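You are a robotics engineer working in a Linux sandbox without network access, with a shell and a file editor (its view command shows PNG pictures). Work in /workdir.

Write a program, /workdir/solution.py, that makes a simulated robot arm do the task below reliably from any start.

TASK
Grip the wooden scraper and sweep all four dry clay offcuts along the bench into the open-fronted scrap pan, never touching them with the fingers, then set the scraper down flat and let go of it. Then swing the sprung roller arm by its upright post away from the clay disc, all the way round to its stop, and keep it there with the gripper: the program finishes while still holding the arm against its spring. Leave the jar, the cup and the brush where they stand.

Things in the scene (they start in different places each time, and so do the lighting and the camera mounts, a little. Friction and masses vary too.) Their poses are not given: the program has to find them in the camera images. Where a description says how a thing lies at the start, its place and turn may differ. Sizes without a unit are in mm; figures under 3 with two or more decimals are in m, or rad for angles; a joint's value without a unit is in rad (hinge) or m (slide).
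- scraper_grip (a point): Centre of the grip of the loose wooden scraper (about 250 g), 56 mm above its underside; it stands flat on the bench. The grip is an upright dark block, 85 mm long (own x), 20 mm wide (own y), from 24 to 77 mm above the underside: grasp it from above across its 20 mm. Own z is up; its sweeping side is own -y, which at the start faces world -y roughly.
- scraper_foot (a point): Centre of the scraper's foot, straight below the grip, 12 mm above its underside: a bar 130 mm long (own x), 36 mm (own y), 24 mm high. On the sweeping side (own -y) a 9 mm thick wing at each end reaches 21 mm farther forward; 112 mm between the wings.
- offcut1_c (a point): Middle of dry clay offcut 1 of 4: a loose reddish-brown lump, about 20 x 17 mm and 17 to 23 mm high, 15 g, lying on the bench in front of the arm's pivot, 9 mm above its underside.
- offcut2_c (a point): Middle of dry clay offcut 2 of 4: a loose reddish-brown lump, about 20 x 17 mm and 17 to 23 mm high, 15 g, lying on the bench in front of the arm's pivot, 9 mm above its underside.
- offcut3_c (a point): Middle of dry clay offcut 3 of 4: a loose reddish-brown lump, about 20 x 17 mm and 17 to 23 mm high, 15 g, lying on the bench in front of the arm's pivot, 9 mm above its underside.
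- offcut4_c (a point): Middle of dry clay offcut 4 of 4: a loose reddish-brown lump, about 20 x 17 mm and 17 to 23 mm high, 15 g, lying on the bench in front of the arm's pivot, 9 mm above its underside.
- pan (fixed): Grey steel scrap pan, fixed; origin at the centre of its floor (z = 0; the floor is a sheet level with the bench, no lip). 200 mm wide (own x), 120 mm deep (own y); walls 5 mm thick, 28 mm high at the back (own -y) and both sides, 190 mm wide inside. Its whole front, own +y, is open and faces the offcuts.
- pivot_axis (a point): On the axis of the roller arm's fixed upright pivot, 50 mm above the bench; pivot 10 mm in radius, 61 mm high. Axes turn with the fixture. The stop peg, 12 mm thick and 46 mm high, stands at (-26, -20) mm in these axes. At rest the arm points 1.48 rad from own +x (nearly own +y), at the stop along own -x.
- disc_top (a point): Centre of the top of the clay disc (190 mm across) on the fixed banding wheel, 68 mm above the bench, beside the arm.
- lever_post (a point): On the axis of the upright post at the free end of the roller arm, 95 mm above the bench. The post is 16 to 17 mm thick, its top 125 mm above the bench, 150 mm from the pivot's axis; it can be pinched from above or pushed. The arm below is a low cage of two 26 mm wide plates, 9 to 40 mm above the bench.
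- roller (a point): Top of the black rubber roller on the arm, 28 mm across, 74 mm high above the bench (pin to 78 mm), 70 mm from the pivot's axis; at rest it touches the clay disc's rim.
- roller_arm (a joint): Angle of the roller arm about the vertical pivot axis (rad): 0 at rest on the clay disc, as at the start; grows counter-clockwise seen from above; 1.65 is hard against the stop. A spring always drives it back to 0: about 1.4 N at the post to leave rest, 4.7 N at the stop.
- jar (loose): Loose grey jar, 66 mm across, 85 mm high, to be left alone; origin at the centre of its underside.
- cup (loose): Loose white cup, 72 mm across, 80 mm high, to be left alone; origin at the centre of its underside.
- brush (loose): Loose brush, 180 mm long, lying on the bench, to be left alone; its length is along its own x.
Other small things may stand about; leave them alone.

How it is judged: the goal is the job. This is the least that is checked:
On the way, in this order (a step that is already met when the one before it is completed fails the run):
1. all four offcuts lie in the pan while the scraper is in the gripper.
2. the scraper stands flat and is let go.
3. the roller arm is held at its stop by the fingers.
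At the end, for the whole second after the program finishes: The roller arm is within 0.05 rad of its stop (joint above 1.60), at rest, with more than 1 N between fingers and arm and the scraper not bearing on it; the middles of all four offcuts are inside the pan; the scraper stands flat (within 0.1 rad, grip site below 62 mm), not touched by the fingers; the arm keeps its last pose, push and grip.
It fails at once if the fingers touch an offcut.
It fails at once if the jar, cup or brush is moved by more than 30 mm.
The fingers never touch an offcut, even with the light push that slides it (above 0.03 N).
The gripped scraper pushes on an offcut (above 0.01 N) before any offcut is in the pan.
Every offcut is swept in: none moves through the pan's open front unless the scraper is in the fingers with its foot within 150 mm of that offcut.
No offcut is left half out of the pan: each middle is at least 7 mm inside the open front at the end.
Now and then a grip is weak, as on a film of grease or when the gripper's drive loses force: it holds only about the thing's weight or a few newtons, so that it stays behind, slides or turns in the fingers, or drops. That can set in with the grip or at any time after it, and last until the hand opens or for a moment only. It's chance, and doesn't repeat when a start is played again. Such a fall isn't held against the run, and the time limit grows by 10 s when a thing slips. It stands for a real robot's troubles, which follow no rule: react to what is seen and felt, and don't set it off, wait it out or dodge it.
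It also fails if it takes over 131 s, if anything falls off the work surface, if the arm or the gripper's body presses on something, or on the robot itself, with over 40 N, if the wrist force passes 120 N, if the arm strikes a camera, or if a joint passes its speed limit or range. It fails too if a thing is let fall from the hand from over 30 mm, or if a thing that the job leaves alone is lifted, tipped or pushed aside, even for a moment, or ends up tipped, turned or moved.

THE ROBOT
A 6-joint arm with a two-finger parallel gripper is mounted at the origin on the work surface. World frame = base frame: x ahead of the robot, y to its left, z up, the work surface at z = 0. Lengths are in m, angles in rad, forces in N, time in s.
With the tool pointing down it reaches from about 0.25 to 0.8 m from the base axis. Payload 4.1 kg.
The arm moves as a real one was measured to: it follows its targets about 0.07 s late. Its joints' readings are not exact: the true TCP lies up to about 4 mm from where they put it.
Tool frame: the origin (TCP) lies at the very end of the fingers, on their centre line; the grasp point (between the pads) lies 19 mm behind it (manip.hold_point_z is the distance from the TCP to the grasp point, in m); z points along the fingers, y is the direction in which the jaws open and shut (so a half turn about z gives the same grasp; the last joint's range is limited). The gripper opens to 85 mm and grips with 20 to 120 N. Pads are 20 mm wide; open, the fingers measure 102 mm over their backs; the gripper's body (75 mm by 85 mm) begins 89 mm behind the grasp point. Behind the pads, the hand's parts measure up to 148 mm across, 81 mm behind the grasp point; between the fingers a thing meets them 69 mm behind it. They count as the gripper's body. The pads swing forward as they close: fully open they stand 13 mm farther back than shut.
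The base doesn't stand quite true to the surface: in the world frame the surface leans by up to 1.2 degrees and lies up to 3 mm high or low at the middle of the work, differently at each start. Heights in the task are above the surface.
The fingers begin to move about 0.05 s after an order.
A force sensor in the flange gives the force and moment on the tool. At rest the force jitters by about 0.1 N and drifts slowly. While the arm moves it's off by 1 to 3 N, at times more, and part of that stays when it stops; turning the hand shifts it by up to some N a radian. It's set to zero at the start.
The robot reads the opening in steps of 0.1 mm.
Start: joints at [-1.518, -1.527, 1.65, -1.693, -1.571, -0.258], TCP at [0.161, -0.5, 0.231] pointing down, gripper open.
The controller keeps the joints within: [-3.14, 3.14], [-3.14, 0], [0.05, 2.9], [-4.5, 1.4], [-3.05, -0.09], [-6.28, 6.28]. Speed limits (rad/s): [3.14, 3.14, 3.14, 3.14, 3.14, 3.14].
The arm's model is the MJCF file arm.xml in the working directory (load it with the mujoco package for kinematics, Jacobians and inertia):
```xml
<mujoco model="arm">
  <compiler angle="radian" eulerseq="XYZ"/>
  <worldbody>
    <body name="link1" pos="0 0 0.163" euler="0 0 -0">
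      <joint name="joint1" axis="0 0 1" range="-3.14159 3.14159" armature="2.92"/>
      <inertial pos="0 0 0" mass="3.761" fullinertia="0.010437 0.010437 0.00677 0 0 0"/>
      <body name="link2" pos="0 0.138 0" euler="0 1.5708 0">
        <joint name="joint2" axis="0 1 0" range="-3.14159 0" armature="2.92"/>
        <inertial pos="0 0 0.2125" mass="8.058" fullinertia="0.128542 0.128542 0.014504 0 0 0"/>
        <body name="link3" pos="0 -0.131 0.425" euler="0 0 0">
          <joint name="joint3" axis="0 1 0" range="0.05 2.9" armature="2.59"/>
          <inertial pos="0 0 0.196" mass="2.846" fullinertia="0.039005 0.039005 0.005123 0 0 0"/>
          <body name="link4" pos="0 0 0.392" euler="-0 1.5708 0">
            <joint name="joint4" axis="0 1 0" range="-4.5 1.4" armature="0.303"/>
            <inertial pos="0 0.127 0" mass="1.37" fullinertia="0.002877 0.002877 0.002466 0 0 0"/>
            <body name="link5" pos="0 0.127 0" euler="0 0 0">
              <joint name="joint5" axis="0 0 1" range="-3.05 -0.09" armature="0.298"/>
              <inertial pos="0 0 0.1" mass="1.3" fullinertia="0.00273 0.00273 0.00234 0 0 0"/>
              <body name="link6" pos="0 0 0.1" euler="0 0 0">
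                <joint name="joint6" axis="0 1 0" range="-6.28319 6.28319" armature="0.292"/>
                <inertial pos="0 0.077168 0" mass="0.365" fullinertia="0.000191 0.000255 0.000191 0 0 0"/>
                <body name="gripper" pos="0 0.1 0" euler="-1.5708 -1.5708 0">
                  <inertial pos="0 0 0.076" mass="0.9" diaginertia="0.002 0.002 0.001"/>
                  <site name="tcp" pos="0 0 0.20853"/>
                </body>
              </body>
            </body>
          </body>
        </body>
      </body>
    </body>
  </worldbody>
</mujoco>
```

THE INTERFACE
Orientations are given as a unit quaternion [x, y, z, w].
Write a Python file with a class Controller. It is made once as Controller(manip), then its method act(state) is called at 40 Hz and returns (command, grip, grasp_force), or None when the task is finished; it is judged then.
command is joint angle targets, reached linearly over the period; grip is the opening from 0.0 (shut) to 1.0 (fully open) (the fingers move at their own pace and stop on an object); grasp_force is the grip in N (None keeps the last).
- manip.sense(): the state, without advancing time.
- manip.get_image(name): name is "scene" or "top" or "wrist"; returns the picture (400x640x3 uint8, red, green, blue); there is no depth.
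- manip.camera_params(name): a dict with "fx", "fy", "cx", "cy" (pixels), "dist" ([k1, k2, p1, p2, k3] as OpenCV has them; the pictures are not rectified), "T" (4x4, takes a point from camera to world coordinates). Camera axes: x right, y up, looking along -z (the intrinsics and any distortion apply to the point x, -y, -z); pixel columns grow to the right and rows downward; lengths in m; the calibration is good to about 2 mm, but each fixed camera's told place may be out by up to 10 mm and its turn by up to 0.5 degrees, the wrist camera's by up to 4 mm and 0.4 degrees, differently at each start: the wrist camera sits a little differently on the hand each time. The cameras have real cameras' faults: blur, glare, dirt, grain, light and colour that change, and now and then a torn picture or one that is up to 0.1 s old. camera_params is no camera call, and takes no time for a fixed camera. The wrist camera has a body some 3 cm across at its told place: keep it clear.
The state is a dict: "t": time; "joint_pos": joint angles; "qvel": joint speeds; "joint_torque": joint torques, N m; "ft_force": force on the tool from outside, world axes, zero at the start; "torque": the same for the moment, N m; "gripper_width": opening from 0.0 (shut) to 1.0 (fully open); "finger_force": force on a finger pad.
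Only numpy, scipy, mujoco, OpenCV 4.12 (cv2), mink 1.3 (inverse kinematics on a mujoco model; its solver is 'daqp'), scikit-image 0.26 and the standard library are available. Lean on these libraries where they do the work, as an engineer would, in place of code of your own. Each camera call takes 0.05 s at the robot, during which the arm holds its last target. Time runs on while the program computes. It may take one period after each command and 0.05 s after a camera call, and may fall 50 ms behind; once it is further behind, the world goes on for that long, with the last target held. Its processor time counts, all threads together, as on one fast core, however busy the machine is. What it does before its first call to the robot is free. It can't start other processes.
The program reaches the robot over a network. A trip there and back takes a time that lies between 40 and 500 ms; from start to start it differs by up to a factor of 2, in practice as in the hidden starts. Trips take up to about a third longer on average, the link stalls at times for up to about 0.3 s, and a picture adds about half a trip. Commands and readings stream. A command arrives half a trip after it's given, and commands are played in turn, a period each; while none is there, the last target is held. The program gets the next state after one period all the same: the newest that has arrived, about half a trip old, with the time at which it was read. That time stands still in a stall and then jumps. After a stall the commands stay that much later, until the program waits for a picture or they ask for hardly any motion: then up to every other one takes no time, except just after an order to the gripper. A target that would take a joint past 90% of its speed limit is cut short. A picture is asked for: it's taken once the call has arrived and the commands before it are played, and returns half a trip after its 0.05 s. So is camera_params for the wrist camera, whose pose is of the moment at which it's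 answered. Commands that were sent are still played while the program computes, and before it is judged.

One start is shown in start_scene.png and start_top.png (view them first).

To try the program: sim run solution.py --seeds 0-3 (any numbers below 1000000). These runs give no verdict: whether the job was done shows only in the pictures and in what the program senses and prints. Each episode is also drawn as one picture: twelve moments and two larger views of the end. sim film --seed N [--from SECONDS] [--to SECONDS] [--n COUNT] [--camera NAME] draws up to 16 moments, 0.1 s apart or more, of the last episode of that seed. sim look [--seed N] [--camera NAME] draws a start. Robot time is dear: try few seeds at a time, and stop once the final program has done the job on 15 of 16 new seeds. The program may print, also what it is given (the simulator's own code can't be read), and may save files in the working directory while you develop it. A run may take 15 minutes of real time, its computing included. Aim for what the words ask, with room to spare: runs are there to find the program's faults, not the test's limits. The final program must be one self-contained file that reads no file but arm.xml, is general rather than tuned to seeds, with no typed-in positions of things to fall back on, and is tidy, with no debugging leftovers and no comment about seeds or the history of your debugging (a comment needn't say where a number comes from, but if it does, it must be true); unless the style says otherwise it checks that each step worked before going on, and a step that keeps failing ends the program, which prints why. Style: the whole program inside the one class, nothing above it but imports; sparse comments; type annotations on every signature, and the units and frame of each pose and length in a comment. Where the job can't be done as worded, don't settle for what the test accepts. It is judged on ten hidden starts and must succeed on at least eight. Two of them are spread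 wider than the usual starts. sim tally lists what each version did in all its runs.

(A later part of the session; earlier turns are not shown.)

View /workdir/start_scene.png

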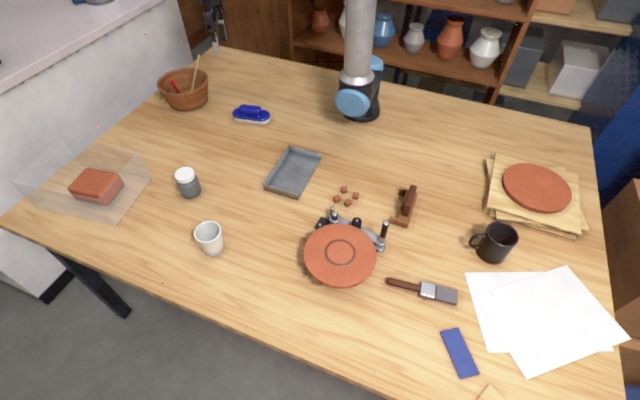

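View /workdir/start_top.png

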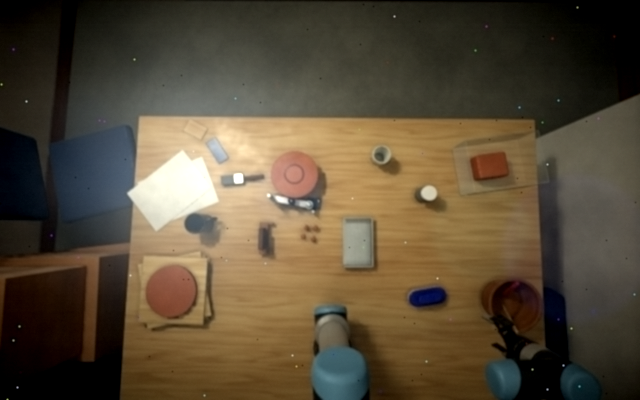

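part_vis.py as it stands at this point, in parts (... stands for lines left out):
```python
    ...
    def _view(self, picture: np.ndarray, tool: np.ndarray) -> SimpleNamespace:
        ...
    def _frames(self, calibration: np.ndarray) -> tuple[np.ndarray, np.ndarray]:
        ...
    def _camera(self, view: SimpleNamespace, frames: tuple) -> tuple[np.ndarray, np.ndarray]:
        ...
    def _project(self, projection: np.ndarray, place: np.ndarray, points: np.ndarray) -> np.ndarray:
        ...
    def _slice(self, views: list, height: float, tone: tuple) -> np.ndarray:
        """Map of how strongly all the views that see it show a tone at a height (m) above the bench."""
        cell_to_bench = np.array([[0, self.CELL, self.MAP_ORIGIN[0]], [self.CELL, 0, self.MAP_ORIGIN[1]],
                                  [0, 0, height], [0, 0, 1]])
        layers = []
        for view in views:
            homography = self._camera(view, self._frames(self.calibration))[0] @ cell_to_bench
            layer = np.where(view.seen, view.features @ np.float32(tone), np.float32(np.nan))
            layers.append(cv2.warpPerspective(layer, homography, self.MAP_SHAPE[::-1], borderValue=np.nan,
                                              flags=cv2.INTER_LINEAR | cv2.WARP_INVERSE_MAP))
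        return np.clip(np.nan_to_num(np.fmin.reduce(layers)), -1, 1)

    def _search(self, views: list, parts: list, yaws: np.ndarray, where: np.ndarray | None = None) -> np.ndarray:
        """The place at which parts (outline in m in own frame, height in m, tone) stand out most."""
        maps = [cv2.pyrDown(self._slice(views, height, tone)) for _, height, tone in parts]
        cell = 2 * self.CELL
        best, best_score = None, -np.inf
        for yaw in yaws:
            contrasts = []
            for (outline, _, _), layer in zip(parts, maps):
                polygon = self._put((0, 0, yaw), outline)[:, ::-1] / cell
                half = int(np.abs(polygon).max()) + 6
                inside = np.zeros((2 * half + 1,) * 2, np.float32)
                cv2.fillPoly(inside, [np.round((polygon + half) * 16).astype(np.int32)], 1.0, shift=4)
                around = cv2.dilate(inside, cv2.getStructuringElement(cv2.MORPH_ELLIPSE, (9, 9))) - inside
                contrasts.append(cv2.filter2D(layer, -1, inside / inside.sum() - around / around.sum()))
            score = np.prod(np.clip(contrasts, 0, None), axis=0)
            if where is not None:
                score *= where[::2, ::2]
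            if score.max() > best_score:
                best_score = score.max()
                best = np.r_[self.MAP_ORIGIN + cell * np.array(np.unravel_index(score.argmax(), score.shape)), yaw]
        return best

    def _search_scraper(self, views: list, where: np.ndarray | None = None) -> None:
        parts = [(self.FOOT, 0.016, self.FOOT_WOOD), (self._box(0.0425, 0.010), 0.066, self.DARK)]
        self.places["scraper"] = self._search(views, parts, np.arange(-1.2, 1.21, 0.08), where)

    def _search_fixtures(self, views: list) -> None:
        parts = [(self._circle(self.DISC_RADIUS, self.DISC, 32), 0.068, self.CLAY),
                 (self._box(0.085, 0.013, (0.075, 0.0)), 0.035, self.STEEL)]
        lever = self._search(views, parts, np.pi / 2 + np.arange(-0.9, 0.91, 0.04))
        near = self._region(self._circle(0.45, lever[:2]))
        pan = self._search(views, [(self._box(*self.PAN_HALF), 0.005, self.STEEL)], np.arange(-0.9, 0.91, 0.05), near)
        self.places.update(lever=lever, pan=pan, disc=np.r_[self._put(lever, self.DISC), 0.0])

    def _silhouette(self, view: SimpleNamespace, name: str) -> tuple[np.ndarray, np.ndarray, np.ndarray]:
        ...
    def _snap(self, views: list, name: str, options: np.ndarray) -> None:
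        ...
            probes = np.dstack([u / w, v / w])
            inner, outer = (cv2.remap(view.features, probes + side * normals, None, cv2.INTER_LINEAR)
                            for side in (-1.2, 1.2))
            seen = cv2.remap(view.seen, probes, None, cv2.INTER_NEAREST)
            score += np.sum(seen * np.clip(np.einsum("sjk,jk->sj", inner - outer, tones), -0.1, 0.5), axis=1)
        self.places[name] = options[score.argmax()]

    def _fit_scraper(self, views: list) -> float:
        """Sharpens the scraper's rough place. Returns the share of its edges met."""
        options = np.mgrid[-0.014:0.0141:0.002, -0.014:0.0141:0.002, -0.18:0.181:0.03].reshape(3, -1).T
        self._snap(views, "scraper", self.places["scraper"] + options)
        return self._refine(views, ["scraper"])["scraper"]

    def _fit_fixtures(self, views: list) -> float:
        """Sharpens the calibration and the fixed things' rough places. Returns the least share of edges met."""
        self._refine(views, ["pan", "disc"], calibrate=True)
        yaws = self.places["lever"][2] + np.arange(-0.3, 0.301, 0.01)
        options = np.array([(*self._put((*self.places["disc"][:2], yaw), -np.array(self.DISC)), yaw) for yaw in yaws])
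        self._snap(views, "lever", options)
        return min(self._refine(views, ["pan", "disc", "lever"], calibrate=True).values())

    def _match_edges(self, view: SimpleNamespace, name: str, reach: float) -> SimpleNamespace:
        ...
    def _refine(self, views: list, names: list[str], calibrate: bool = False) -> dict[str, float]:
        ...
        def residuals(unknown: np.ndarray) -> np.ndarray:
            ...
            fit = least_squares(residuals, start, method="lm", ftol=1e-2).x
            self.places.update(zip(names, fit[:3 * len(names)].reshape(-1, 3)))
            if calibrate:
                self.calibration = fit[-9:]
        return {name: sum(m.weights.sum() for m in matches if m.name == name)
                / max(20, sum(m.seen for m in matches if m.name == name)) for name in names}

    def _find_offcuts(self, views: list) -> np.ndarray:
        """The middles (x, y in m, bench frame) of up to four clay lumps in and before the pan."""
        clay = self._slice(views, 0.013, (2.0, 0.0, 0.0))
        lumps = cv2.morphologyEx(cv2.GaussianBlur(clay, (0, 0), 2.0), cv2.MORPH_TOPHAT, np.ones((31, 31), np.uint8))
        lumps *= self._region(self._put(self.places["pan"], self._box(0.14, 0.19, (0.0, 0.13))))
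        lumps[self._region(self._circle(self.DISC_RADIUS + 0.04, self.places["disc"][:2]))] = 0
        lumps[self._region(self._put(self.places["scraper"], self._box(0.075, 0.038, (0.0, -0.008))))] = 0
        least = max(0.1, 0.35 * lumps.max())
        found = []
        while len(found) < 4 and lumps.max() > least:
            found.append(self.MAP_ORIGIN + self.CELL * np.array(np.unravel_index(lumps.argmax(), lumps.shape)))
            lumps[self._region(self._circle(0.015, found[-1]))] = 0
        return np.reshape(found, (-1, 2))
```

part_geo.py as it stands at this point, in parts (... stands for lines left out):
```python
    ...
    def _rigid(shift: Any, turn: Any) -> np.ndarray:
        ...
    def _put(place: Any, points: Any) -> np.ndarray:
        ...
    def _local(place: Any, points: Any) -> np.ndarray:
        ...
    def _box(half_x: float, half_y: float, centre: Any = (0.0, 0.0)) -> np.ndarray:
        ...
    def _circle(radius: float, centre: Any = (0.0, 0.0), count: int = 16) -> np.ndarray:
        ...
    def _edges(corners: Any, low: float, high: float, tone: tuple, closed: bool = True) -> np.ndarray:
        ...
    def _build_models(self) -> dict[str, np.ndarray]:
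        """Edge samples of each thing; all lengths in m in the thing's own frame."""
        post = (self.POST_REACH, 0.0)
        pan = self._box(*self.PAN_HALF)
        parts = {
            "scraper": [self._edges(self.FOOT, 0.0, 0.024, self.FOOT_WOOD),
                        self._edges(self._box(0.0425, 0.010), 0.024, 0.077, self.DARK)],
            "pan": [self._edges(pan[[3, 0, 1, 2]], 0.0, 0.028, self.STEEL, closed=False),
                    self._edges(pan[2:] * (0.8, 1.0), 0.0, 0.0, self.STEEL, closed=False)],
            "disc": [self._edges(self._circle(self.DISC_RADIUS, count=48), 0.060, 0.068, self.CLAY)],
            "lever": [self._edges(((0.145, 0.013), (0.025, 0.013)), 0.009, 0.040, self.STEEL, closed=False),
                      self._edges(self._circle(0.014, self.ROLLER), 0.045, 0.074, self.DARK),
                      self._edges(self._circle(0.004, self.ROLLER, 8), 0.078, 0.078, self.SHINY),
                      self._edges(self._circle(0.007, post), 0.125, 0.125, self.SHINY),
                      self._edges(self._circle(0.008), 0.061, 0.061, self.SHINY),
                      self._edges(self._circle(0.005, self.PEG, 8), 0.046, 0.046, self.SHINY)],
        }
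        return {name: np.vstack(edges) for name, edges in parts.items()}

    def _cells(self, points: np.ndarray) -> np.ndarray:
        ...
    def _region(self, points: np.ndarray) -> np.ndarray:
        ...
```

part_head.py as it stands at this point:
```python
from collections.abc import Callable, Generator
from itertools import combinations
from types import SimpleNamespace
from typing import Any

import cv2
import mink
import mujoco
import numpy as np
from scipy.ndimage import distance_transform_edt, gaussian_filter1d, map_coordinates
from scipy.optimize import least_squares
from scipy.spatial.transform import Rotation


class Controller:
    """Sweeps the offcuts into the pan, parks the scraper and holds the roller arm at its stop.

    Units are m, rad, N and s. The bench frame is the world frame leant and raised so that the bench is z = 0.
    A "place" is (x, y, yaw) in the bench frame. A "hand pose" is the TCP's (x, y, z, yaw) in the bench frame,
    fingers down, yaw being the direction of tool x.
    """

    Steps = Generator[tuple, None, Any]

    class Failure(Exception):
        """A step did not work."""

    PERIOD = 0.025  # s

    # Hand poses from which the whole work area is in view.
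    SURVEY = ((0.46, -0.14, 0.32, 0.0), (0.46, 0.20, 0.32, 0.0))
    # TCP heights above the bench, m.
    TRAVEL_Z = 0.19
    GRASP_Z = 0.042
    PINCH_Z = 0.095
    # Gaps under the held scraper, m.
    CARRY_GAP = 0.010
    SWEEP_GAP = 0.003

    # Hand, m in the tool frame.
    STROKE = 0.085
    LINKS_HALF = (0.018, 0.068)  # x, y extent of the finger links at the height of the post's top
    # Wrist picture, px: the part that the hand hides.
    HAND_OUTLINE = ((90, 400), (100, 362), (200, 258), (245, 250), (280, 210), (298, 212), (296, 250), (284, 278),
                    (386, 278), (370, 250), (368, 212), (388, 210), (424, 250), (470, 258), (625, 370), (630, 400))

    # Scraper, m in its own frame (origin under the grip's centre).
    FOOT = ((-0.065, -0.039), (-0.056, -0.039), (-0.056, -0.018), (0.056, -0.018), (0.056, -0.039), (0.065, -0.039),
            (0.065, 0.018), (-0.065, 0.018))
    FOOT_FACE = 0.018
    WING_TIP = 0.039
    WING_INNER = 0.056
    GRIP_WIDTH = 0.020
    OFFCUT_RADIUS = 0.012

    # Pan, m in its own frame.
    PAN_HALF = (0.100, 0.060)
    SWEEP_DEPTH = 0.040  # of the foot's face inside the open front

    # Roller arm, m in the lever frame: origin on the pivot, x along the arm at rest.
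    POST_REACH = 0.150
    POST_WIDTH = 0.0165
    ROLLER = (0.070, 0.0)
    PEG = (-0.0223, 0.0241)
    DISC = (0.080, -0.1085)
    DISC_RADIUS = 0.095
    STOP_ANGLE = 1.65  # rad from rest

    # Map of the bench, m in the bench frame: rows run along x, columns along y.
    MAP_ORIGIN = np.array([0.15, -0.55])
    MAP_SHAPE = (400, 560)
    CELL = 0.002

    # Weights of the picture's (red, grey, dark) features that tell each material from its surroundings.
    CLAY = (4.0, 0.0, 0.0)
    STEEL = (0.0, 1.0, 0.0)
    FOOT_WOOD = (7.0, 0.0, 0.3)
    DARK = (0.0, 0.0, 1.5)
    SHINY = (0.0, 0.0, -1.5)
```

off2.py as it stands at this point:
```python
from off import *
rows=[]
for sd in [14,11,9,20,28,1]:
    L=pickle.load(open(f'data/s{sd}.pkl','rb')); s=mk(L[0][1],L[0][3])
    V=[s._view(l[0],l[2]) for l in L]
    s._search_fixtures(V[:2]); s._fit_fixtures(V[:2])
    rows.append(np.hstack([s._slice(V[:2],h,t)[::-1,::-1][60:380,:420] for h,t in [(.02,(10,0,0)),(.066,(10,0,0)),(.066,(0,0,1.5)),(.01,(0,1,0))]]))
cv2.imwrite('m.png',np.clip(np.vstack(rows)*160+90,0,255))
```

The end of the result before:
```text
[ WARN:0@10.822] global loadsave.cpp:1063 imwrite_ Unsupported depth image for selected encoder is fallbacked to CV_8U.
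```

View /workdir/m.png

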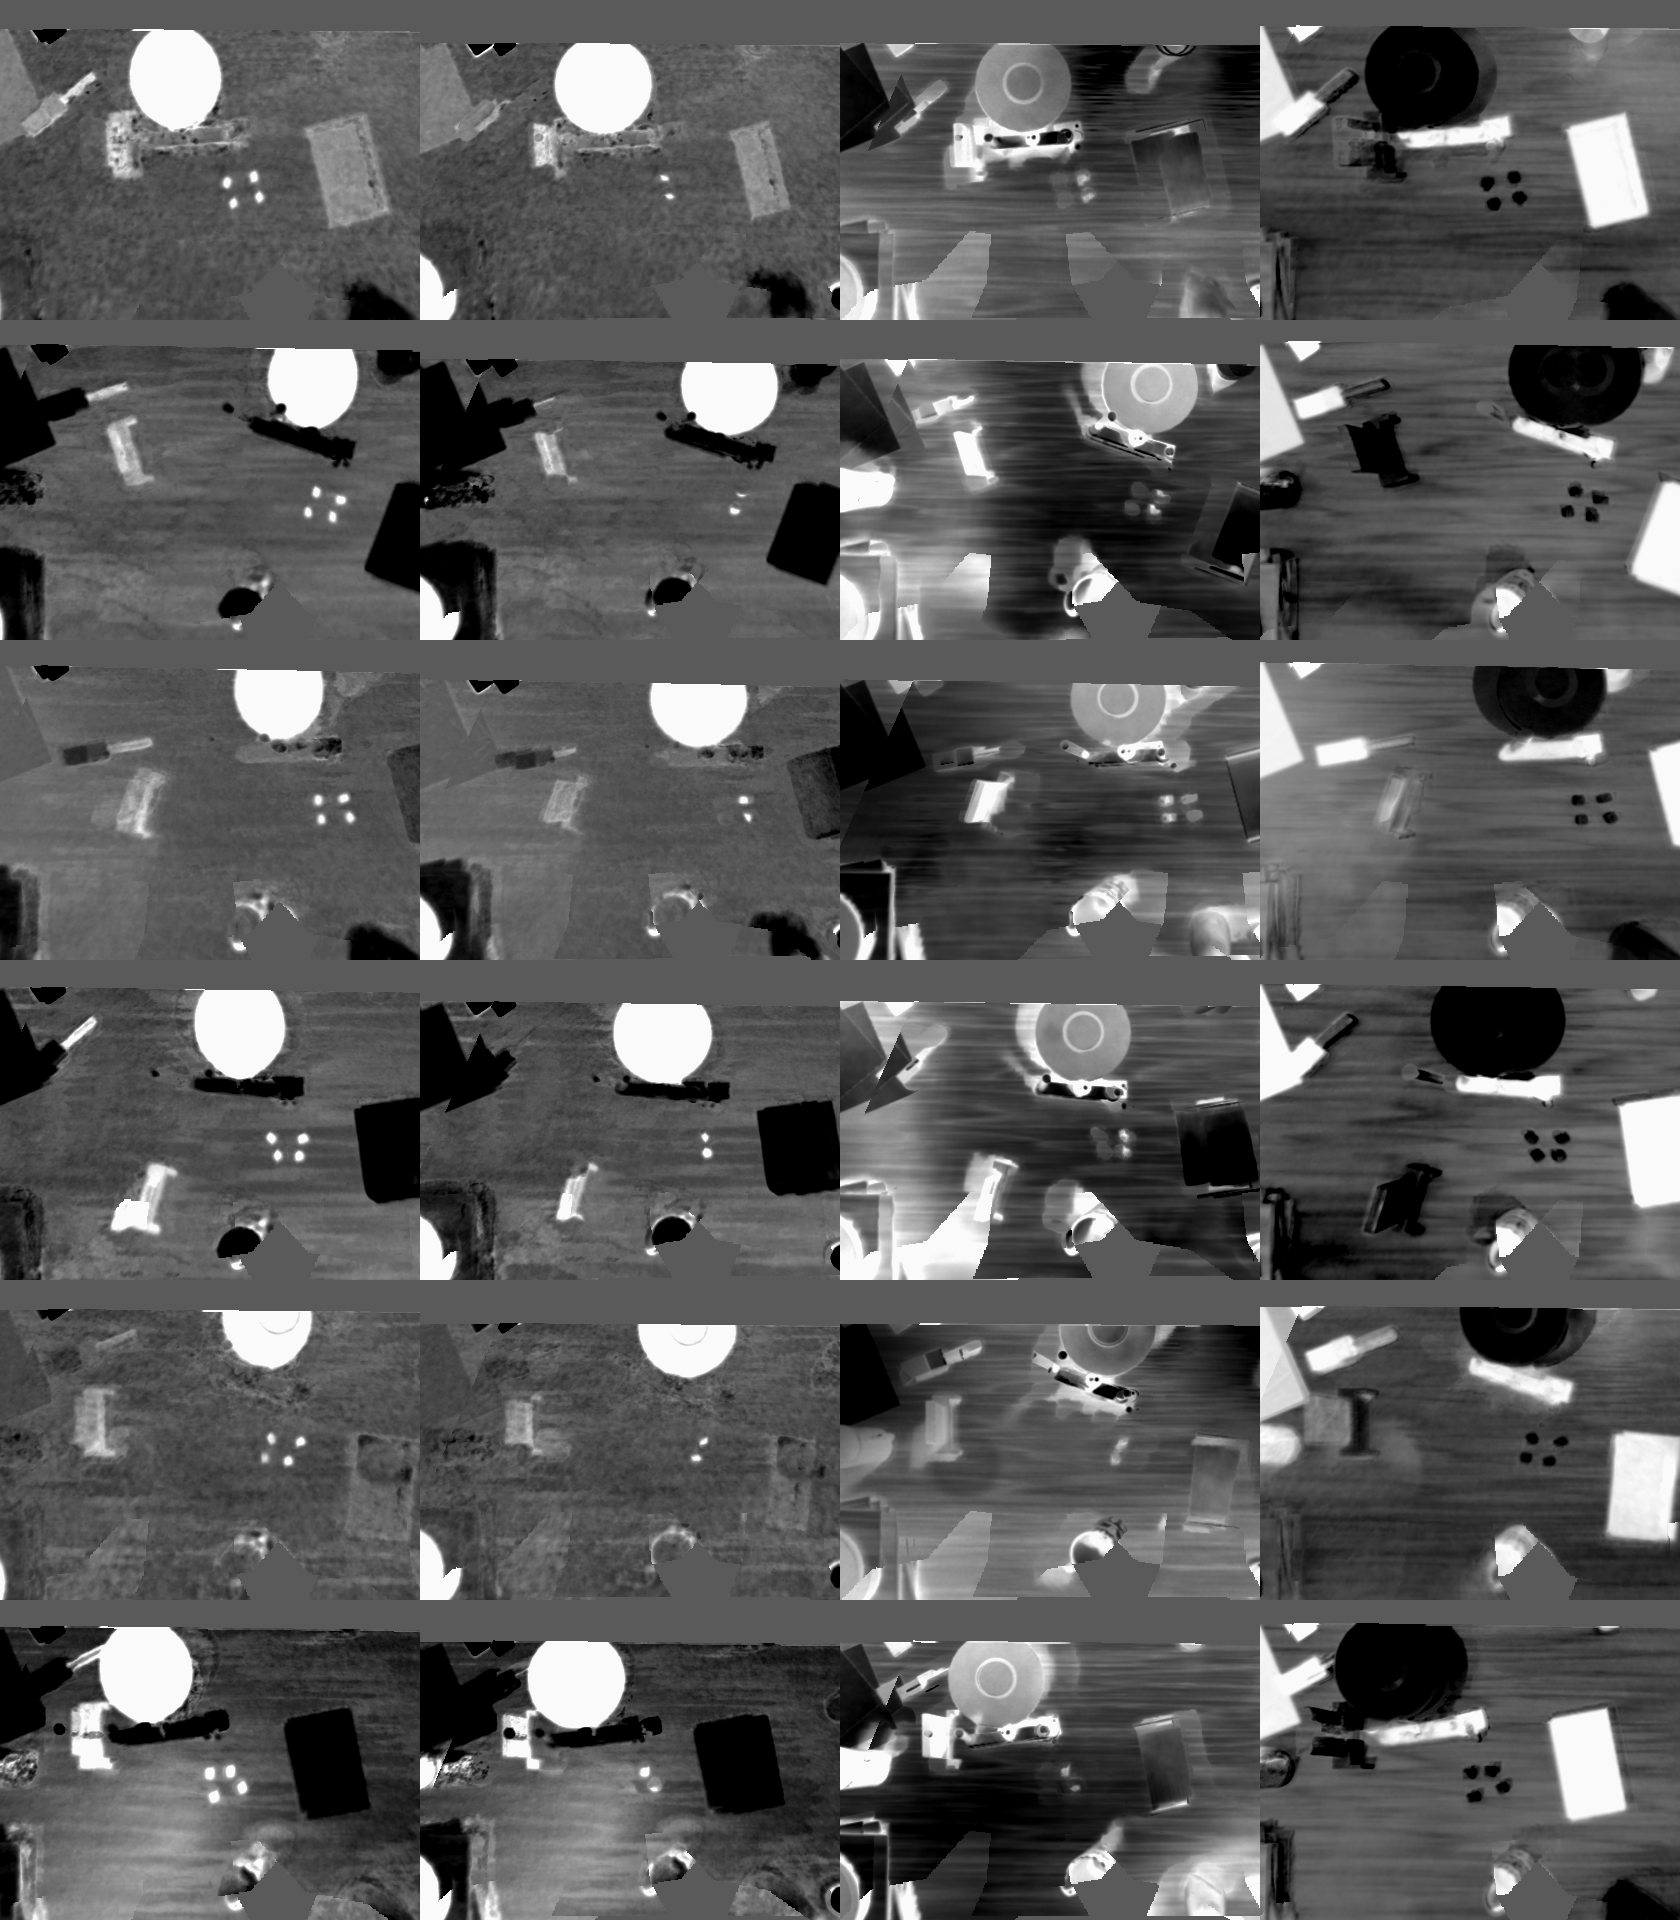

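```bash
cd /workdir; python - <<'E'
s=open('part_vis.py').read()
s=s.replace("np.fmin.reduce(layers)), -1, 1)","np.fmin.reduce(layers)), -0.2, 1)")
a=s.index("    def _search_scraper"); b=s.index("    def _search_fixtures")
s=s[:a]+'''    def _search_scraper(self, views: list, where: np.ndarray) -> float:
        """Finds the scraper within a map mask. Returns the share of its edges met."""
        grip = self._box(*self.GRIP_HALF)
        parts = [(self.FOOT, 0.020, self.BROWN), (grip, 0.066, self.BROWN), (grip, 0.066, self.DARK)]
        rough = self._search(views, parts, np.arange(-1.2, 1.21, 0.1), where & ~self._fixtures_mask())
        self.places["scraper"] = rough
        options = np.mgrid[-0.014:0.0141:0.002, -0.014:0.0141:0.002, -0.18:0.181:0.03].reshape(3, -1).T
        self._snap(views, "scraper", rough + options)
        return self._refine(views, ["scraper"])["scraper"]

'''+s[b:]
a=s.index("    def _fit_scraper"); b=s.index("    def _fit_fixtures")
s=s[:a]+s[b:]
s=s.replace("best, best_score = None, -np.inf","best, best_score = np.zeros(3), -np.inf")
open('part_vis.py','w').write(s)
s=open('part_geo.py').read()
s=s.replace("self._box(0.0425, 0.010)","self._box(*self.GRIP_HALF)")
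s+='''    def _fixtures_mask(self) -> np.ndarray:
        """Map mask of the pan's walls, the disc and the roller arm at rest."""
        pan = [self._box(0.0025, 0.060, (x, 0.0)) for x in (-0.0975, 0.0975)] + [self._box(0.1, 0.0025, (0.0, -0.0575))]
        lever = [self._circle(self.DISC_RADIUS, self.DISC, 32), self._box(0.0815, 0.014, (0.0815, 0.0)),
                 self._box(0.040, 0.028, (0.0, -0.006)), self._circle(0.007, self.PEG)]
        return np.any([self._region(self._put(self.places[name], outline))
                       for name, outlines in (("pan", pan), ("lever", lever)) for outline in outlines], axis=0)

'''
open('part_geo.py','w').write(s)
s=open('part_head.py').read()
s=s.replace("    GRIP_WIDTH = 0.020\n","    GRIP_HALF = (0.0425, 0.010)\n").replace("    FOOT_WOOD =","    BROWN = (10.0, 0.0, 0.0)\n    FOOT_WOOD =")
s=s.replace("from scipy.spatial.transform import Rotation\n","")
s+='''    def __init__(self, manip: Any) -> None:
        cv2.setNumThreads(1)
        self.manip = manip
        self.arm = mink.Configuration(mujoco.MjModel.from_xml_path("arm.xml"))
        self.reach_task = mink.FrameTask("tcp", "site", position_cost=1.0, orientation_cost=1.0)
        self.models = self._build_models()
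        self.calibration = np.zeros(9)
        self.places: dict[str, np.ndarray] = {}
        self.opening, self.squeeze = self.STROKE, 60.0  # m, N
        self.hold_x = 0.0  # m, where the TCP is along the held scraper's own x
        self.rest_z = self.GRASP_Z  # m, TCP height above the bench when the held scraper touches it
        self.state: dict[str, Any] = {}
        self.program = self._run()

    def act(self, state: dict[str, Any]) -> tuple | None:
        self.state = state
        try:
            return next(self.program, None)
        except self.Failure as failure:
            print(f"Giving up at {state['t']:.0f} s: {failure}")
            return None

'''
open('part_head.py','w').write(s)
E
cat > part_task.py <<'E'
    # ---- The job ----

    def _run(self) -> Steps:
        self.joints = np.array(self.state["joint_pos"])
        camera = self.manip.camera_params("wrist")
        self.intrinsics = np.array([[camera["fx"], 0, camera["cx"]], [0, camera["fy"], camera["cy"]], [0, 0, 1]])
        self.distortion = np.array(camera["dist"])
        self.told_mount = np.linalg.inv(self._tool(self.joints)) @ camera["T"]  # m, camera in the tool frame
        yield from self._attempt("survey", self._survey, 3)
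        yield from self._attempt("sweep", self._clear_bench, 5)
        yield from self._attempt("swing", self._hold_arm, 3)
        print(f"Done at {self.state['t']:.0f} s: offcuts in the pan, scraper down, roller arm held at its stop.")

    def _attempt(self, name: str, step: Callable[[], Steps], tries: int) -> Steps:
        for _ in range(tries):
            try:
                return (yield from step())
            except self.Failure as failure:
                reason = str(failure)
                print(f"The {name} went wrong at {self.state['t']:.0f} s: {reason}")
        raise self.Failure(f"the {name} failed {tries} times; last, {reason}")

    def _require(self, condition: Any, complaint: str) -> None:
        if not condition:
            raise self.Failure(complaint)

    def _survey(self) -> Steps:
        """Finds everything, and calibrates the bench and the camera from views with the hand turned both ways."""
        self.calibration = np.zeros(9)
        wide = []
        for pose in self.SURVEY:
            wide.append((yield from self._look(pose)))
        self._search_fixtures(wide)
        self._require(self._fit_fixtures(wide) > 0.3, "the pan or the roller arm was not recognised")
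        before_pan = self._put(self.places["pan"], self._box(0.45, 0.35, (0.0, 0.55)))
        self._search_scraper(wide, self._region(before_pan))

        self.lever_views = [(yield from self._look(self._arm_pose(0.0, self.TRAVEL_Z))),
                            (yield from self._look(self._over(self._put(self.places["lever"], (-0.02, 0.07)), 0.0)))]
        views = wide + self.lever_views
        shares = self._refine(views, ["pan", "disc", "lever"], calibrate=True)
        self._require(min(shares.values()) > 0.3, "the pan or the roller arm does not fit the close views")
        self.offcuts = self._find_offcuts([wide[0]] + self.lever_views)
        self._require(len(self.offcuts) == 4, f"{len(self.offcuts)} offcuts were seen instead of 4")
        self.clutter = self._find_clutter(views)

    def _locate_scraper(self) -> Steps:
        """Finds the standing scraper from two views above where it was last known to be."""
        for radius in (0.06, 0.35, 0.35):  # m
            guess = self.places["scraper"]
            views = []
            for side in (-0.05, 0.05):  # m along the scraper's own y
                views.append((yield from self._look(self._over(self._put(guess, (0.0, side)), guess[2]))))
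            share = self._search_scraper(views, self._region(self._circle(radius, guess[:2])))
            if share > 0.3 and np.linalg.norm(self.places["scraper"][:2] - guess[:2]) < 0.06:
                return views
            if share < 0.2:
                self.places["scraper"] = guess
        raise self.Failure("the scraper was not seen standing flat")

    def _clear_bench(self) -> Steps:
        """Grips the scraper, sweeps, stands it down again and checks the result."""
        if self.disturbed:
            yield from self._take_stock()
        else:
            yield from self._locate_scraper()
        if not len(self.offcuts):
            return
        lane = self._plan_lane()
        self.disturbed = True
        try:
            yield from self._grip_scraper()
            yield from self._carry(lane[0])
            yield from self._sweep(lane)
        except self.Failure:
            yield from self._release_scraper()
            raise
        yield from self._release_scraper()
        yield from self._take_stock()
        self._require(not len(self.offcuts), f"{len(self.offcuts)} offcuts are not well inside the pan")

    def _take_stock(self) -> Steps:
        """Checks that the scraper stands flat, and lists the offcuts still to be swept."""
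        views = yield from self._locate_scraper()
        offcuts = self._find_offcuts(views)
        if len(offcuts) < 4:
            above = self._put(self.places["pan"], (0.0, self.PAN_HALF[1]))
            offcuts = self._find_offcuts([(yield from self._look(self._over(above, 0.0)))])
        self._require(len(offcuts) == 4, f"{len(offcuts)} offcuts were seen instead of 4")
        inside = np.all(np.abs(self._local(self.places["pan"], offcuts)) < (0.095, self.PAN_HALF[1] - 0.015), axis=1)
        self.offcuts = offcuts if not inside.any() else offcuts[~inside]
        self.disturbed = False

    def _grip_scraper(self) -> Steps:
        place = self.places["scraper"]
        holds = np.array([0.0, -0.01, 0.01, -0.02, 0.02, -0.028, 0.028])  # m along the scraper's own x
        room = [min(self._post_gap(place[None], hold)[0], 0.008) for hold in holds]
        self.hold_x, self.rest_z = holds[np.argmax(room)], self.GRASP_Z
        self.opening = 0.048
        yield from self._move([self._holding(place, self.TRAVEL_Z - self.GRASP_Z)], 0.3)
        yield from self._move([self._holding(place, 0.0)], 0.10, limit=15.0)
        empty = yield from self._force()
        yield from self._close(60.0)
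        self._require(self._grips(2 * self.GRIP_HALF[1]), "the fingers did not close on the scraper's grip")
        self.held_view = yield from self._picture()
        yield from self._move([self._holding(place, self.CARRY_GAP)], 0.03)
        weight = empty[2] - (yield from self._force())[2]
        self._require(weight > 1.0, "the scraper stayed behind")

    def _carry(self, goal: np.ndarray) -> Steps:
        """Carries the scraper low to a place, and feels for the bench there."""
        route, gap = self._plan_route(self.places["scraper"], goal)
        yield from self._move([self._holding(route[0], gap)], 0.05)
        yield from self._move([self._holding(place, gap) for place in route[1:]], 0.10, limit=20.0, held=True)
        yield from self._move([self._holding(goal, self.CARRY_GAP)], 0.03)
        yield from self._check_hold()
        touch = yield from self._touch_down(0.007)
        self._require(touch is not None, "the scraper slides up in the fingers")
        self._require(touch < self.rest_z + 0.006, "the scraper has slid down in the fingers")
        self.rest_z = touch

    def _sweep(self, lane: np.ndarray) -> Steps:
        """Pushes along a lane's (start, end, parking) places and stands the scraper at the last."""
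        start, end, parking = lane
        yield from self._move([self._holding(start, self.SWEEP_GAP)], 0.02)
        yield from self._move([self._holding(end, self.SWEEP_GAP)], 0.05, limit=20.0, held=True)
        yield from self._move([self._holding(parking, 2 * self.SWEEP_GAP)], 0.06, limit=20.0, held=True)
        yield from self._picture()

    def _check_hold(self) -> Steps:
        yield from self._picture()

    def _touch_down(self, overshoot: float) -> Steps:
        """Lowers the scraper, at most overshoot (m) more than expected. Returns the TCP height (m) at contact."""
        free = yield from self._force()
        target = self._hand()
        target[2] = self.rest_z - overshoot
        for _ in self._glide([target], 0.004):
            yield self._command()
            if self.state["ft_force"][2] - free[2] > 6.0:
                target[2] = self._hand(self.state["joint_pos"])[2]
                yield from self._move([target], 0.02)
                return target[2]
        yield from self._settle()
        return None

    def _release_scraper(self) -> Steps:
        """Stands the scraper on the bench wherever the hand is, lets go and rises."""
        if self.opening == 0.0:
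            hand = self._hand()
            hand[2] = min(hand[2], self.rest_z + self.CARRY_GAP)
            yield from self._move([hand], 0.02)
            yield from self._touch_down(0.004)
            self.places["scraper"] = np.r_[self._put(hand[[0, 1, 3]], (-self.hold_x, 0.0)), hand[3]]
        yield from self._let_go()

    def _hold_arm(self) -> Steps:
        """Pinches the post, swings the arm round and presses it lightly against its stop."""
        view = yield from self._look(self._arm_pose(0.0, self.TRAVEL_Z))
        self._require(self._refine([view] + self.lever_views, ["lever"])["lever"] > 0.3, "the roller arm was not seen")
        self.opening, self.angle = 0.048, 0.0
        try:
            yield from self._move([self._arm_pose(0.0, self.TRAVEL_Z)], 0.1)
            yield from self._move([self._arm_pose(0.0, self.PINCH_Z)], 0.08, limit=15.0)
            yield from self._close(25.0)
            self._require(self._grips(self.POST_WIDTH), "the fingers did not close on the post")
            yield from self._swing()
        except self.Failure:
            if self.angle > 0:
                yield from self._move([self._arm_pose(a, self.PINCH_Z) for a in np.linspace(self.angle, 0, 30)], 0.08)
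            yield from self._let_go()
            raise

    def _swing(self) -> Steps:
        reach = self.POST_REACH
        for angle in np.linspace(0.0, self.STOP_ANGLE - 0.06, 4)[1:]:
            arc = [self._arm_pose(a, self.PINCH_Z, reach) for a in np.linspace(self.angle, angle, 12)[1:]]
            self.angle = angle
            yield from self._move(arc, 0.08)
            self._require(self._grips(self.POST_WIDTH), "the post slipped from the fingers")
            print(angle, self._local((0, 0, self.places["lever"][2] + angle), (yield from self._force())[:2]))

        heading = self.places["lever"][2] + self.STOP_ANGLE
        back = np.array([np.sin(heading), -np.cos(heading), 0.0])  # world frame
        spring = (yield from self._force()) @ back
        for _ in self._glide([self._arm_pose(self.STOP_ANGLE + 0.07, self.PINCH_Z, reach)], 0.003):
            yield self._command()
            if self.state["ft_force"] @ back > spring + 6.0:
                break
        else:
            raise self.Failure("the stop was not felt")
        x, y = self._local(self.places["lever"], self._hand(self.state["joint_pos"])[:2])
        self.angle = np.arctan2(y, x)
        print("stop", self.angle, spring)
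        yield from self._move([self._arm_pose(self.angle + 0.003, self.PINCH_Z, reach)], 0.01)
        for _ in range(40):
            yield self._command()
        print("push", (yield from self._force()) @ back - spring)

    # ---- Planning ----

    def _footprints(self, places: np.ndarray) -> np.ndarray:
        """Points (m, bench frame) round the scraper's foot at each of an array of places."""
        x, y = self._edges(self.FOOT, 0.0, 0.0, self.DARK)[::2, :2].T
        x, y = np.r_[x, np.array(self.FOOT)[:, 0]], np.r_[y, np.array(self.FOOT)[:, 1]]
        c, s = np.cos(places[..., 2:]), np.sin(places[..., 2:])
        return np.stack([c * x - s * y, s * x + c * y], axis=-1) + places[..., None, :2]

    def _gaps(self, obstacles: np.ndarray, places: np.ndarray) -> np.ndarray:
        """Signed distance (m) from a map mask to the scraper's foot at each of an array of places."""
        field = (distance_transform_edt(~obstacles) - distance_transform_edt(obstacles)) * self.CELL
        cells = np.moveaxis(self._cells(self._footprints(places)), -1, 0)
        return map_coordinates(field, cells, order=1, mode="nearest").min(axis=-1)

    def _post_gap(self, places: np.ndarray, hold_x: float) -> np.ndarray:
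        """Distance (m) from the post to the finger links when they hold the scraper at each of an array of places."""
        dx, dy = np.moveaxis(self._put(self.places["lever"], (self.POST_REACH, 0.0)) - places[..., :2], -1, 0)
        c, s = np.cos(places[..., 2]), np.sin(places[..., 2])
        return np.maximum(np.abs(c * dx + s * dy - hold_x) - self.LINKS_HALF[0],
                          np.abs(c * dy - s * dx) - self.LINKS_HALF[1]) - self.POST_WIDTH / 2

    def _plan_lane(self) -> np.ndarray:
        """The scraper's (start, end, parking) places on the straight lane that takes most offcuts with most room."""
        pan, fixtures = self.places["pan"], self._fixtures_mask()
        across, skew = np.mgrid[-0.030:0.0301:0.002, -0.5:0.501:0.02].reshape(2, -1)  # m and rad, pan frame
        ends = np.c_[self._put(pan, np.c_[across, np.full_like(across, self.PAN_HALF[1] - self.SWEEP_DEPTH)]),
                     pan[2] + skew]
        backward = np.c_[-np.sin(ends[:, 2]), np.cos(ends[:, 2]), np.zeros(len(ends))]
        ends += self.FOOT_FACE * backward
        ahead = np.array([self._local(end, self.offcuts) for end in ends])
        starts = ends + (ahead[..., 1].max(axis=1, keepdims=True) + self.WING_TIP + 0.030) * backward
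        room = self._gaps(fixtures, np.linspace(starts, ends, 14)).min(axis=0)
        caught = self.WING_INNER - self.OFFCUT_RADIUS - np.abs(ahead[..., 0])
        for count in range(len(self.offcuts), 0, -1):
            margin = np.minimum(room, np.sort(caught, axis=1)[:, -count])
            best = np.argmax(margin - 0.01 * np.abs(skew))
            if margin[best] > 0.0:
                break
        self._require(margin[best] > 0.0, "no clear lane leads from the offcuts into the pan")

        spots = ends[best] + np.arange(0.080, 0.024, -0.005)[:, None] * backward[best]
        turned = self.places["lever"] + (0.0, 0.0, self.STOP_ANGLE)
        arm_at_stop = self._region(self._put(turned, self._box(0.0815, 0.014, (0.0815, 0.0))))
        return np.array([starts[best], ends[best], spots[np.argmax(np.minimum(self._gaps(arm_at_stop, spots), 0.03))]])

    def _plan_route(self, start: np.ndarray, goal: np.ndarray) -> tuple[np.ndarray, float]:
        """The scraper's places from start to goal by the best single corner, and the gap (m) to carry it at."""
        x, y, share = np.mgrid[-0.15:0.151:0.025, -0.25:0.251:0.025, 0:1.1:0.5].reshape(3, -1)
        corners = np.c_[np.c_[x, y] + (start[:2] + goal[:2]) / 2, start[2] + share * (goal[2] - start[2])]
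        routes = np.concatenate([np.linspace(start, corners, 12), np.linspace(corners, goal, 12)])
        lengths = np.linalg.norm(np.diff(routes, axis=0, append=routes[-1:]) * (1, 1, 0.06), axis=2)
        lumps = np.any([self._region(self._circle(self.OFFCUT_RADIUS, lump)) for lump in self.offcuts], axis=0)
        solid = np.minimum(self._gaps(self._fixtures_mask(), routes), self._post_gap(routes, self.hold_x))
        loose, clay = self._gaps(self.clutter, routes), self._gaps(lumps, routes)
        crowding = sum(weight * np.clip(1 - gap / 0.03, 0, 2) ** 2 for weight, gap in ((30, solid), (8, loose), (4, clay)))
        best = np.argmin(np.sum(lengths * (1 + crowding), axis=0))
        self._require(solid[:, best].min() > min(solid[0, best], 0.0) - 0.002, "no clear way leads to the offcuts")
        return routes[[0, 11, -1], best], self.CARRY_GAP if clay[:, best].min() > 0.004 else 0.028

    def _over(self, point: np.ndarray, yaw: float) -> np.ndarray:
        """The hand pose with a given yaw that puts the wrist camera above a point (x, y in m, bench frame)."""
        return np.r_[self._put((*point, yaw), self.told_mount[:2, 3] * (-1, 1)), self.TRAVEL_Z, yaw]

    def _holding(self, place: np.ndarray, gap: float) -> np.ndarray:
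        """The hand pose that holds the scraper at a place, gap (m) above the bench."""
        return np.r_[self._put(place, (self.hold_x, 0.0)), self.rest_z + gap, place[2]]

    def _arm_pose(self, angle: float, height: float, reach: float = POST_REACH) -> np.ndarray:
        """The hand pose at a height (m) and reach (m from the pivot), jaws across the arm swung by angle (rad)."""
        turned = self.places["lever"] + (0.0, 0.0, angle)
        return np.r_[self._put(turned, (reach, 0.0)), height, turned[2] - np.pi]

    # ---- Motion ----

    def _command(self) -> tuple:
        return self.joints, self.opening / self.STROKE, self.squeeze

    def _tool(self, joints: np.ndarray) -> np.ndarray:
        """The 4x4 tool pose (m, world frame) at some joint angles."""
        self.arm.update(np.asarray(joints))
        return self.arm.get_transform_frame_to_world("tcp", "site").as_matrix()

    def _hand(self, joints: np.ndarray | None = None) -> np.ndarray:
        """The hand pose at some joint angles, by default the ones last commanded."""
        tool = self._tool(self.joints if joints is None else joints)
        position = np.linalg.solve(self._frames(self.calibration)[0], tool[:, 3])[:3]
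        return np.r_[position, np.arctan2(tool[1, 0], tool[0, 0])]

    def _glide(self, poses: list, speed: float) -> Generator[None, None, None]:
        """Advances the joint targets one period at a time through some hand poses, at up to speed (m/s)."""
        poses = np.array([self._hand(), *poses])
        poses[:, 3] = np.unwrap(poses[:, 3])
        marks = np.r_[0, np.cumsum(np.linalg.norm(np.diff(poses, axis=0) * (1, 1, 1, 0.2 if speed > 0.1 else 0.08), axis=1) + 1e-9)]
        ramp = np.hanning(int(8 + 50 * speed))
        pace = np.convolve(np.ones(int(marks[-1] / speed / self.PERIOD) + 1), ramp)
        bench = self._frames(self.calibration)[0]
        for mark in marks[-1] * np.cumsum(pace) / pace.sum():
            x, y, z, yaw = (np.interp(mark, marks, column) for column in poses.T)
            target = self._rigid((bench @ (x, y, z, 1))[:3], (0, 0, yaw)) @ np.diag([1.0, -1.0, -1.0, 1.0])
            self.reach_task.set_target(mink.SE3.from_matrix(target))
            self.arm.update(self.joints)
            for _ in range(2):
                self.arm.integrate_inplace(mink.solve_ik(self.arm, [self.reach_task], 1.0, "daqp", damping=1e-6), 1.0)
            self.joints = self.arm.q
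            yield

    def _move(self, poses: list, speed: float, limit: float = np.inf, held: bool = False) -> Steps:
        """Moves through hand poses; backs off if the force changes by over limit (N) or a held scraper is lost."""
        free = np.array(self.state["ft_force"])
        for _ in self._glide(poses, speed):
            yield self._command()
            if np.linalg.norm(self.state["ft_force"] - free) > limit:
                yield from self._move([self._hand(self.state["joint_pos"])], 0.1)
                raise self.Failure("the hand ran into something")
            self._require(not held or self._grips(2 * self.GRIP_HALF[1]), "the grip on the scraper gave way")
        yield from self._settle()

    def _settle(self) -> Steps:
        """Waits until the readings show that the arm has caught up with its commands."""
        for _ in range(60):
            yield self._command()
            if np.abs(self.state["joint_pos"] - self.joints).max() < 1e-3 and np.abs(self.state["qvel"]).max() < 5e-3:
                return

    def _force(self) -> Steps:
        """The force on the tool (N, world frame), averaged over a moment."""
        readings = []
        for _ in range(6):
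            yield self._command()
            readings.append(self.state["ft_force"])
        return np.mean(readings, axis=0)

    def _grips(self, width: float) -> bool:
        """Whether the fingers are squeezing something of a given width (m)."""
        return abs(self.state["gripper_width"] * self.STROKE - width) < 0.004 and self.state["finger_force"] > 8.0

    def _close(self, squeeze: float) -> Steps:
        """Shuts the fingers with a force (N) and waits until they have stopped."""
        self.opening, self.squeeze = 0.0, squeeze
        firm = 0
        for _ in range(100):
            yield self._command()
            firm = firm + 1 if self.state["finger_force"] > 0.5 * squeeze else 0
            if firm > 8:
                return

    def _let_go(self) -> Steps:
        """Opens the fingers, checks that they are free and rises straight up."""
        self.opening = 0.048
        for _ in range(120):
            yield self._command()
            if self.state["gripper_width"] * self.STROKE > self.opening - 0.004:
                break
        else:
            raise self.Failure("the fingers did not open")
        hand = self._hand()
        hand[2] = self.TRAVEL_Z
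        yield from self._move([hand], 0.15)

    def _look(self, pose: Any) -> Steps:
        """Takes a view from a hand pose with the fingers wide open."""
        self.opening = self.STROKE
        yield from self._move([pose], 0.35)
        return (yield from self._picture())

    def _picture(self) -> Steps:
        yield self._command()
        return self._view(self.manip.get_image("wrist"), self._tool(self.joints))

E
python - <<'E'
s=open('/workdir/part_vis.py').read()
s+='''    def _find_clutter(self, views: list) -> np.ndarray:
        """Map mask of whatever is not bare bench, apart from the scraper and the things of the job."""
        clutter = ((self._slice(views, 0.010, self.STEEL) > 0.6) | (self._slice(views, 0.010, self.BROWN) > 0.6)
                   | (self._slice(views, 0.040, (0.0, 0.0, 1.0)) > 0.9))
        for name, outline in (("scraper", self._box(0.080, 0.045, (0.0, -0.008))),
                              ("pan", self._box(0.14, 0.19, (0.0, 0.11)))):
            clutter &= ~self._region(self._put(self.places[name], outline))
        clutter = cv2.morphologyEx(clutter.astype(np.uint8), cv2.MORPH_OPEN, np.ones((4, 4), np.uint8))
        return clutter.astype(bool) | self._fixtures_mask()

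'''
open('/workdir/part_vis.py','w').write(s)
s=open('/workdir/part_head.py').read()
s=s.replace("        self.state: dict","        self.disturbed = False\n        self.state: dict")
open('/workdir/part_head.py','w').write(s)
E
cat part_head.py part_task.py part_vis.py part_geo.py | sed -e :a -e '/^\n*$/{$d;N;ba' -e '}' > solution.py
cat > dbg_tail.py <<'E'


import pickle, time
np.set_printoptions(precision=4, suppress=True, linewidth=200)
Base = Controller
class Controller(Base):
    def __init__(s, m):
        s.L = dict(pics=[], tr=[], ev=[]); super().__init__(m)
    def _view(s, pic, tool):
        s.L['pics'].append((pic, tool, s.state['t'], s.opening)); return super()._view(pic, tool)
    def act(s, st):
        try: r = super().act(st)
        except Exception:
            import traceback; traceback.print_exc(); print(traceback.format_exc()); r = None
        s.L['tr'].append(np.r_[st['t'], st['ft_force'], st['gripper_width']*85, st['finger_force'], s._hand(st['joint_pos']), s._hand(), st['torque']])
        if r is None:
            s.L.update(K=s.intrinsics, mount=s.told_mount, cal=s.calibration, places=s.places, clutter=getattr(s,'clutter',None))
            pickle.dump(s.L, open(f'data/r{time.time():.0f}.pkl', 'wb'))
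        return r
def _wrap(n):
    f = getattr(Base, n)
    def g(s, *a, **k):
        r = f(s, *a, **k)
        if hasattr(r, 'send'):
            def h():
                v = yield from r
                s.L['ev'].append((n, s.state['t'], v if n!='_locate_scraper' else None, dict(s.places)))
                print(f"{s.state['t']:.1f}", n, v if n!='_locate_scraper' else (s.places['scraper']), *( (s.calibration*1e3,) if n=='_survey' else (s.hold_x,) if n=='_grip_scraper' else ())); return v
            return h()
        s.L['ev'].append((n, s.state['t'], r, dict(s.places)))
        o = r
        if n == '_find_offcuts': o = s._local(s.places['pan'], r).ravel()
        if n == '_plan_lane': o = r.ravel()
        if n == '_plan_route': o = (r[0].ravel(), r[1])
        print(f"{s.state['t']:.1f}", n, o); return r
    setattr(Controller, n, g)
for n in '_survey _fit_fixtures _search_scraper _find_offcuts _plan_lane _plan_route _locate_scraper _grip_scraper _touch_down _sweep _check_hold _swing'.split(): _wrap(n)
E
cat > go.sh <<'E'
cat solution.py dbg_tail.py > dbg.py
for s in "$@"; do sim run dbg.py --seeds $s | grep -v '^1 run'; f=$(ls data/r*.pkl 2>/dev/null); [ -n "$f" ] && mv $f data/e$s.pkl; done
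E
cat > off3.py <<'E'
import numpy as np,cv2,pickle,time
from solution import Controller as C
np.set_printoptions(precision=4,suppress=True,linewidth=200)
ims=[]
for sd in [14,11,9,20,28,1]:
    L=pickle.load(open(f'data/s{sd}.pkl','rb')); s=C(None); c=L[0][1]
    s.intrinsics=np.array([[c['fx'],0,c['cx']],[0,c['fy'],c['cy']],[0,0,1]]); s.distortion=np.array(c['dist']); s.told_mount=L[0][3]
    V=[s._view(l[0],l[2]) for l in L]
    s._search_fixtures(V[:2]); s._fit_fixtures(V[:2]); t=time.process_time()
    q=s._search_scraper(V[:2],s._region(s._put(s.places['pan'], s._box(0.45, 0.35, (0.0, 0.55))))); t1=time.process_time()
    s.offcuts=s._find_offcuts([V[0],V[3]]); s.clutter=s._find_clutter(V[:2]+V[3:5]); t2=time.process_time()
    lane=s._plan_lane(); t3=time.process_time(); r,g=s._plan_route(s.places['scraper'],lane[0])
    print(sd,q,s.places['scraper'],g,t1-t,t3-t2,time.process_time()-t3)
    im=np.dstack([s.clutter*120,s.clutter*120,s._fixtures_mask()*255]).astype(np.uint8)
    for pl,col in [(r,(0,255,0)),(lane,(255,255,0))]:
        for p in pl: cv2.polylines(im,[s._cells(s._put(p,s.FOOT))[:,::-1].astype(np.int32)],True,col)
    for o in s.offcuts: im[s._region(s._circle(.01,o))]=255
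    ims.append(im[::-1,::-1])
cv2.imwrite('m.png',np.vstack([np.hstack(ims[:3]),np.hstack(ims[3:])]))
s.joints=np.array([-1.518, -1.527, 1.65, -1.693, -1.571, -0.258]); t=time.process_time(); Q=[s.joints for _ in s._glide([s.SURVEY[0]],.35)]; print(len(Q),(time.process_time()-t)/len(Q),np.abs(np.diff(Q,axis=0)).max(0)*40,s._hand())
E
python off3.py
```

View /workdir/m.png

```text
14 0.4737894964117832 [0.5374 0.3264 0.0485] 0.01 0.9209705799999997 0.306893316 0.560212989
11 0.5699885402259638 [0.5617 0.3168 0.3282] 0.01 0.8103745490000005 0.4648942060000003 0.6089415010000003
9 0.42421195337393325 [ 0.5066  0.2949 -0.3379] 0.01 0.8438043140000016 0.35450203899999977 0.6350487820000001
20 0.6712340144015041 [ 0.3537  0.269  -0.2865] 0.01 0.858800501000001 0.3592485389999993 0.5908058619999998
28 0.42883486639346435 [0.5423 0.3799 0.0266] 0.01 0.8364263429999994 0.32031273000000127 0.6233606779999974
1 0.6604814959802722 [0.5574 0.3889 0.0026] 0.01 0.9194985200000012 0.3901285420000029 0.7222577199999982
86 0.0017426634302325572 [0.698  0.3308 0.3267 0.1701 0.     0.3298] [ 0.46 -0.14  0.32 -0.  ]
```

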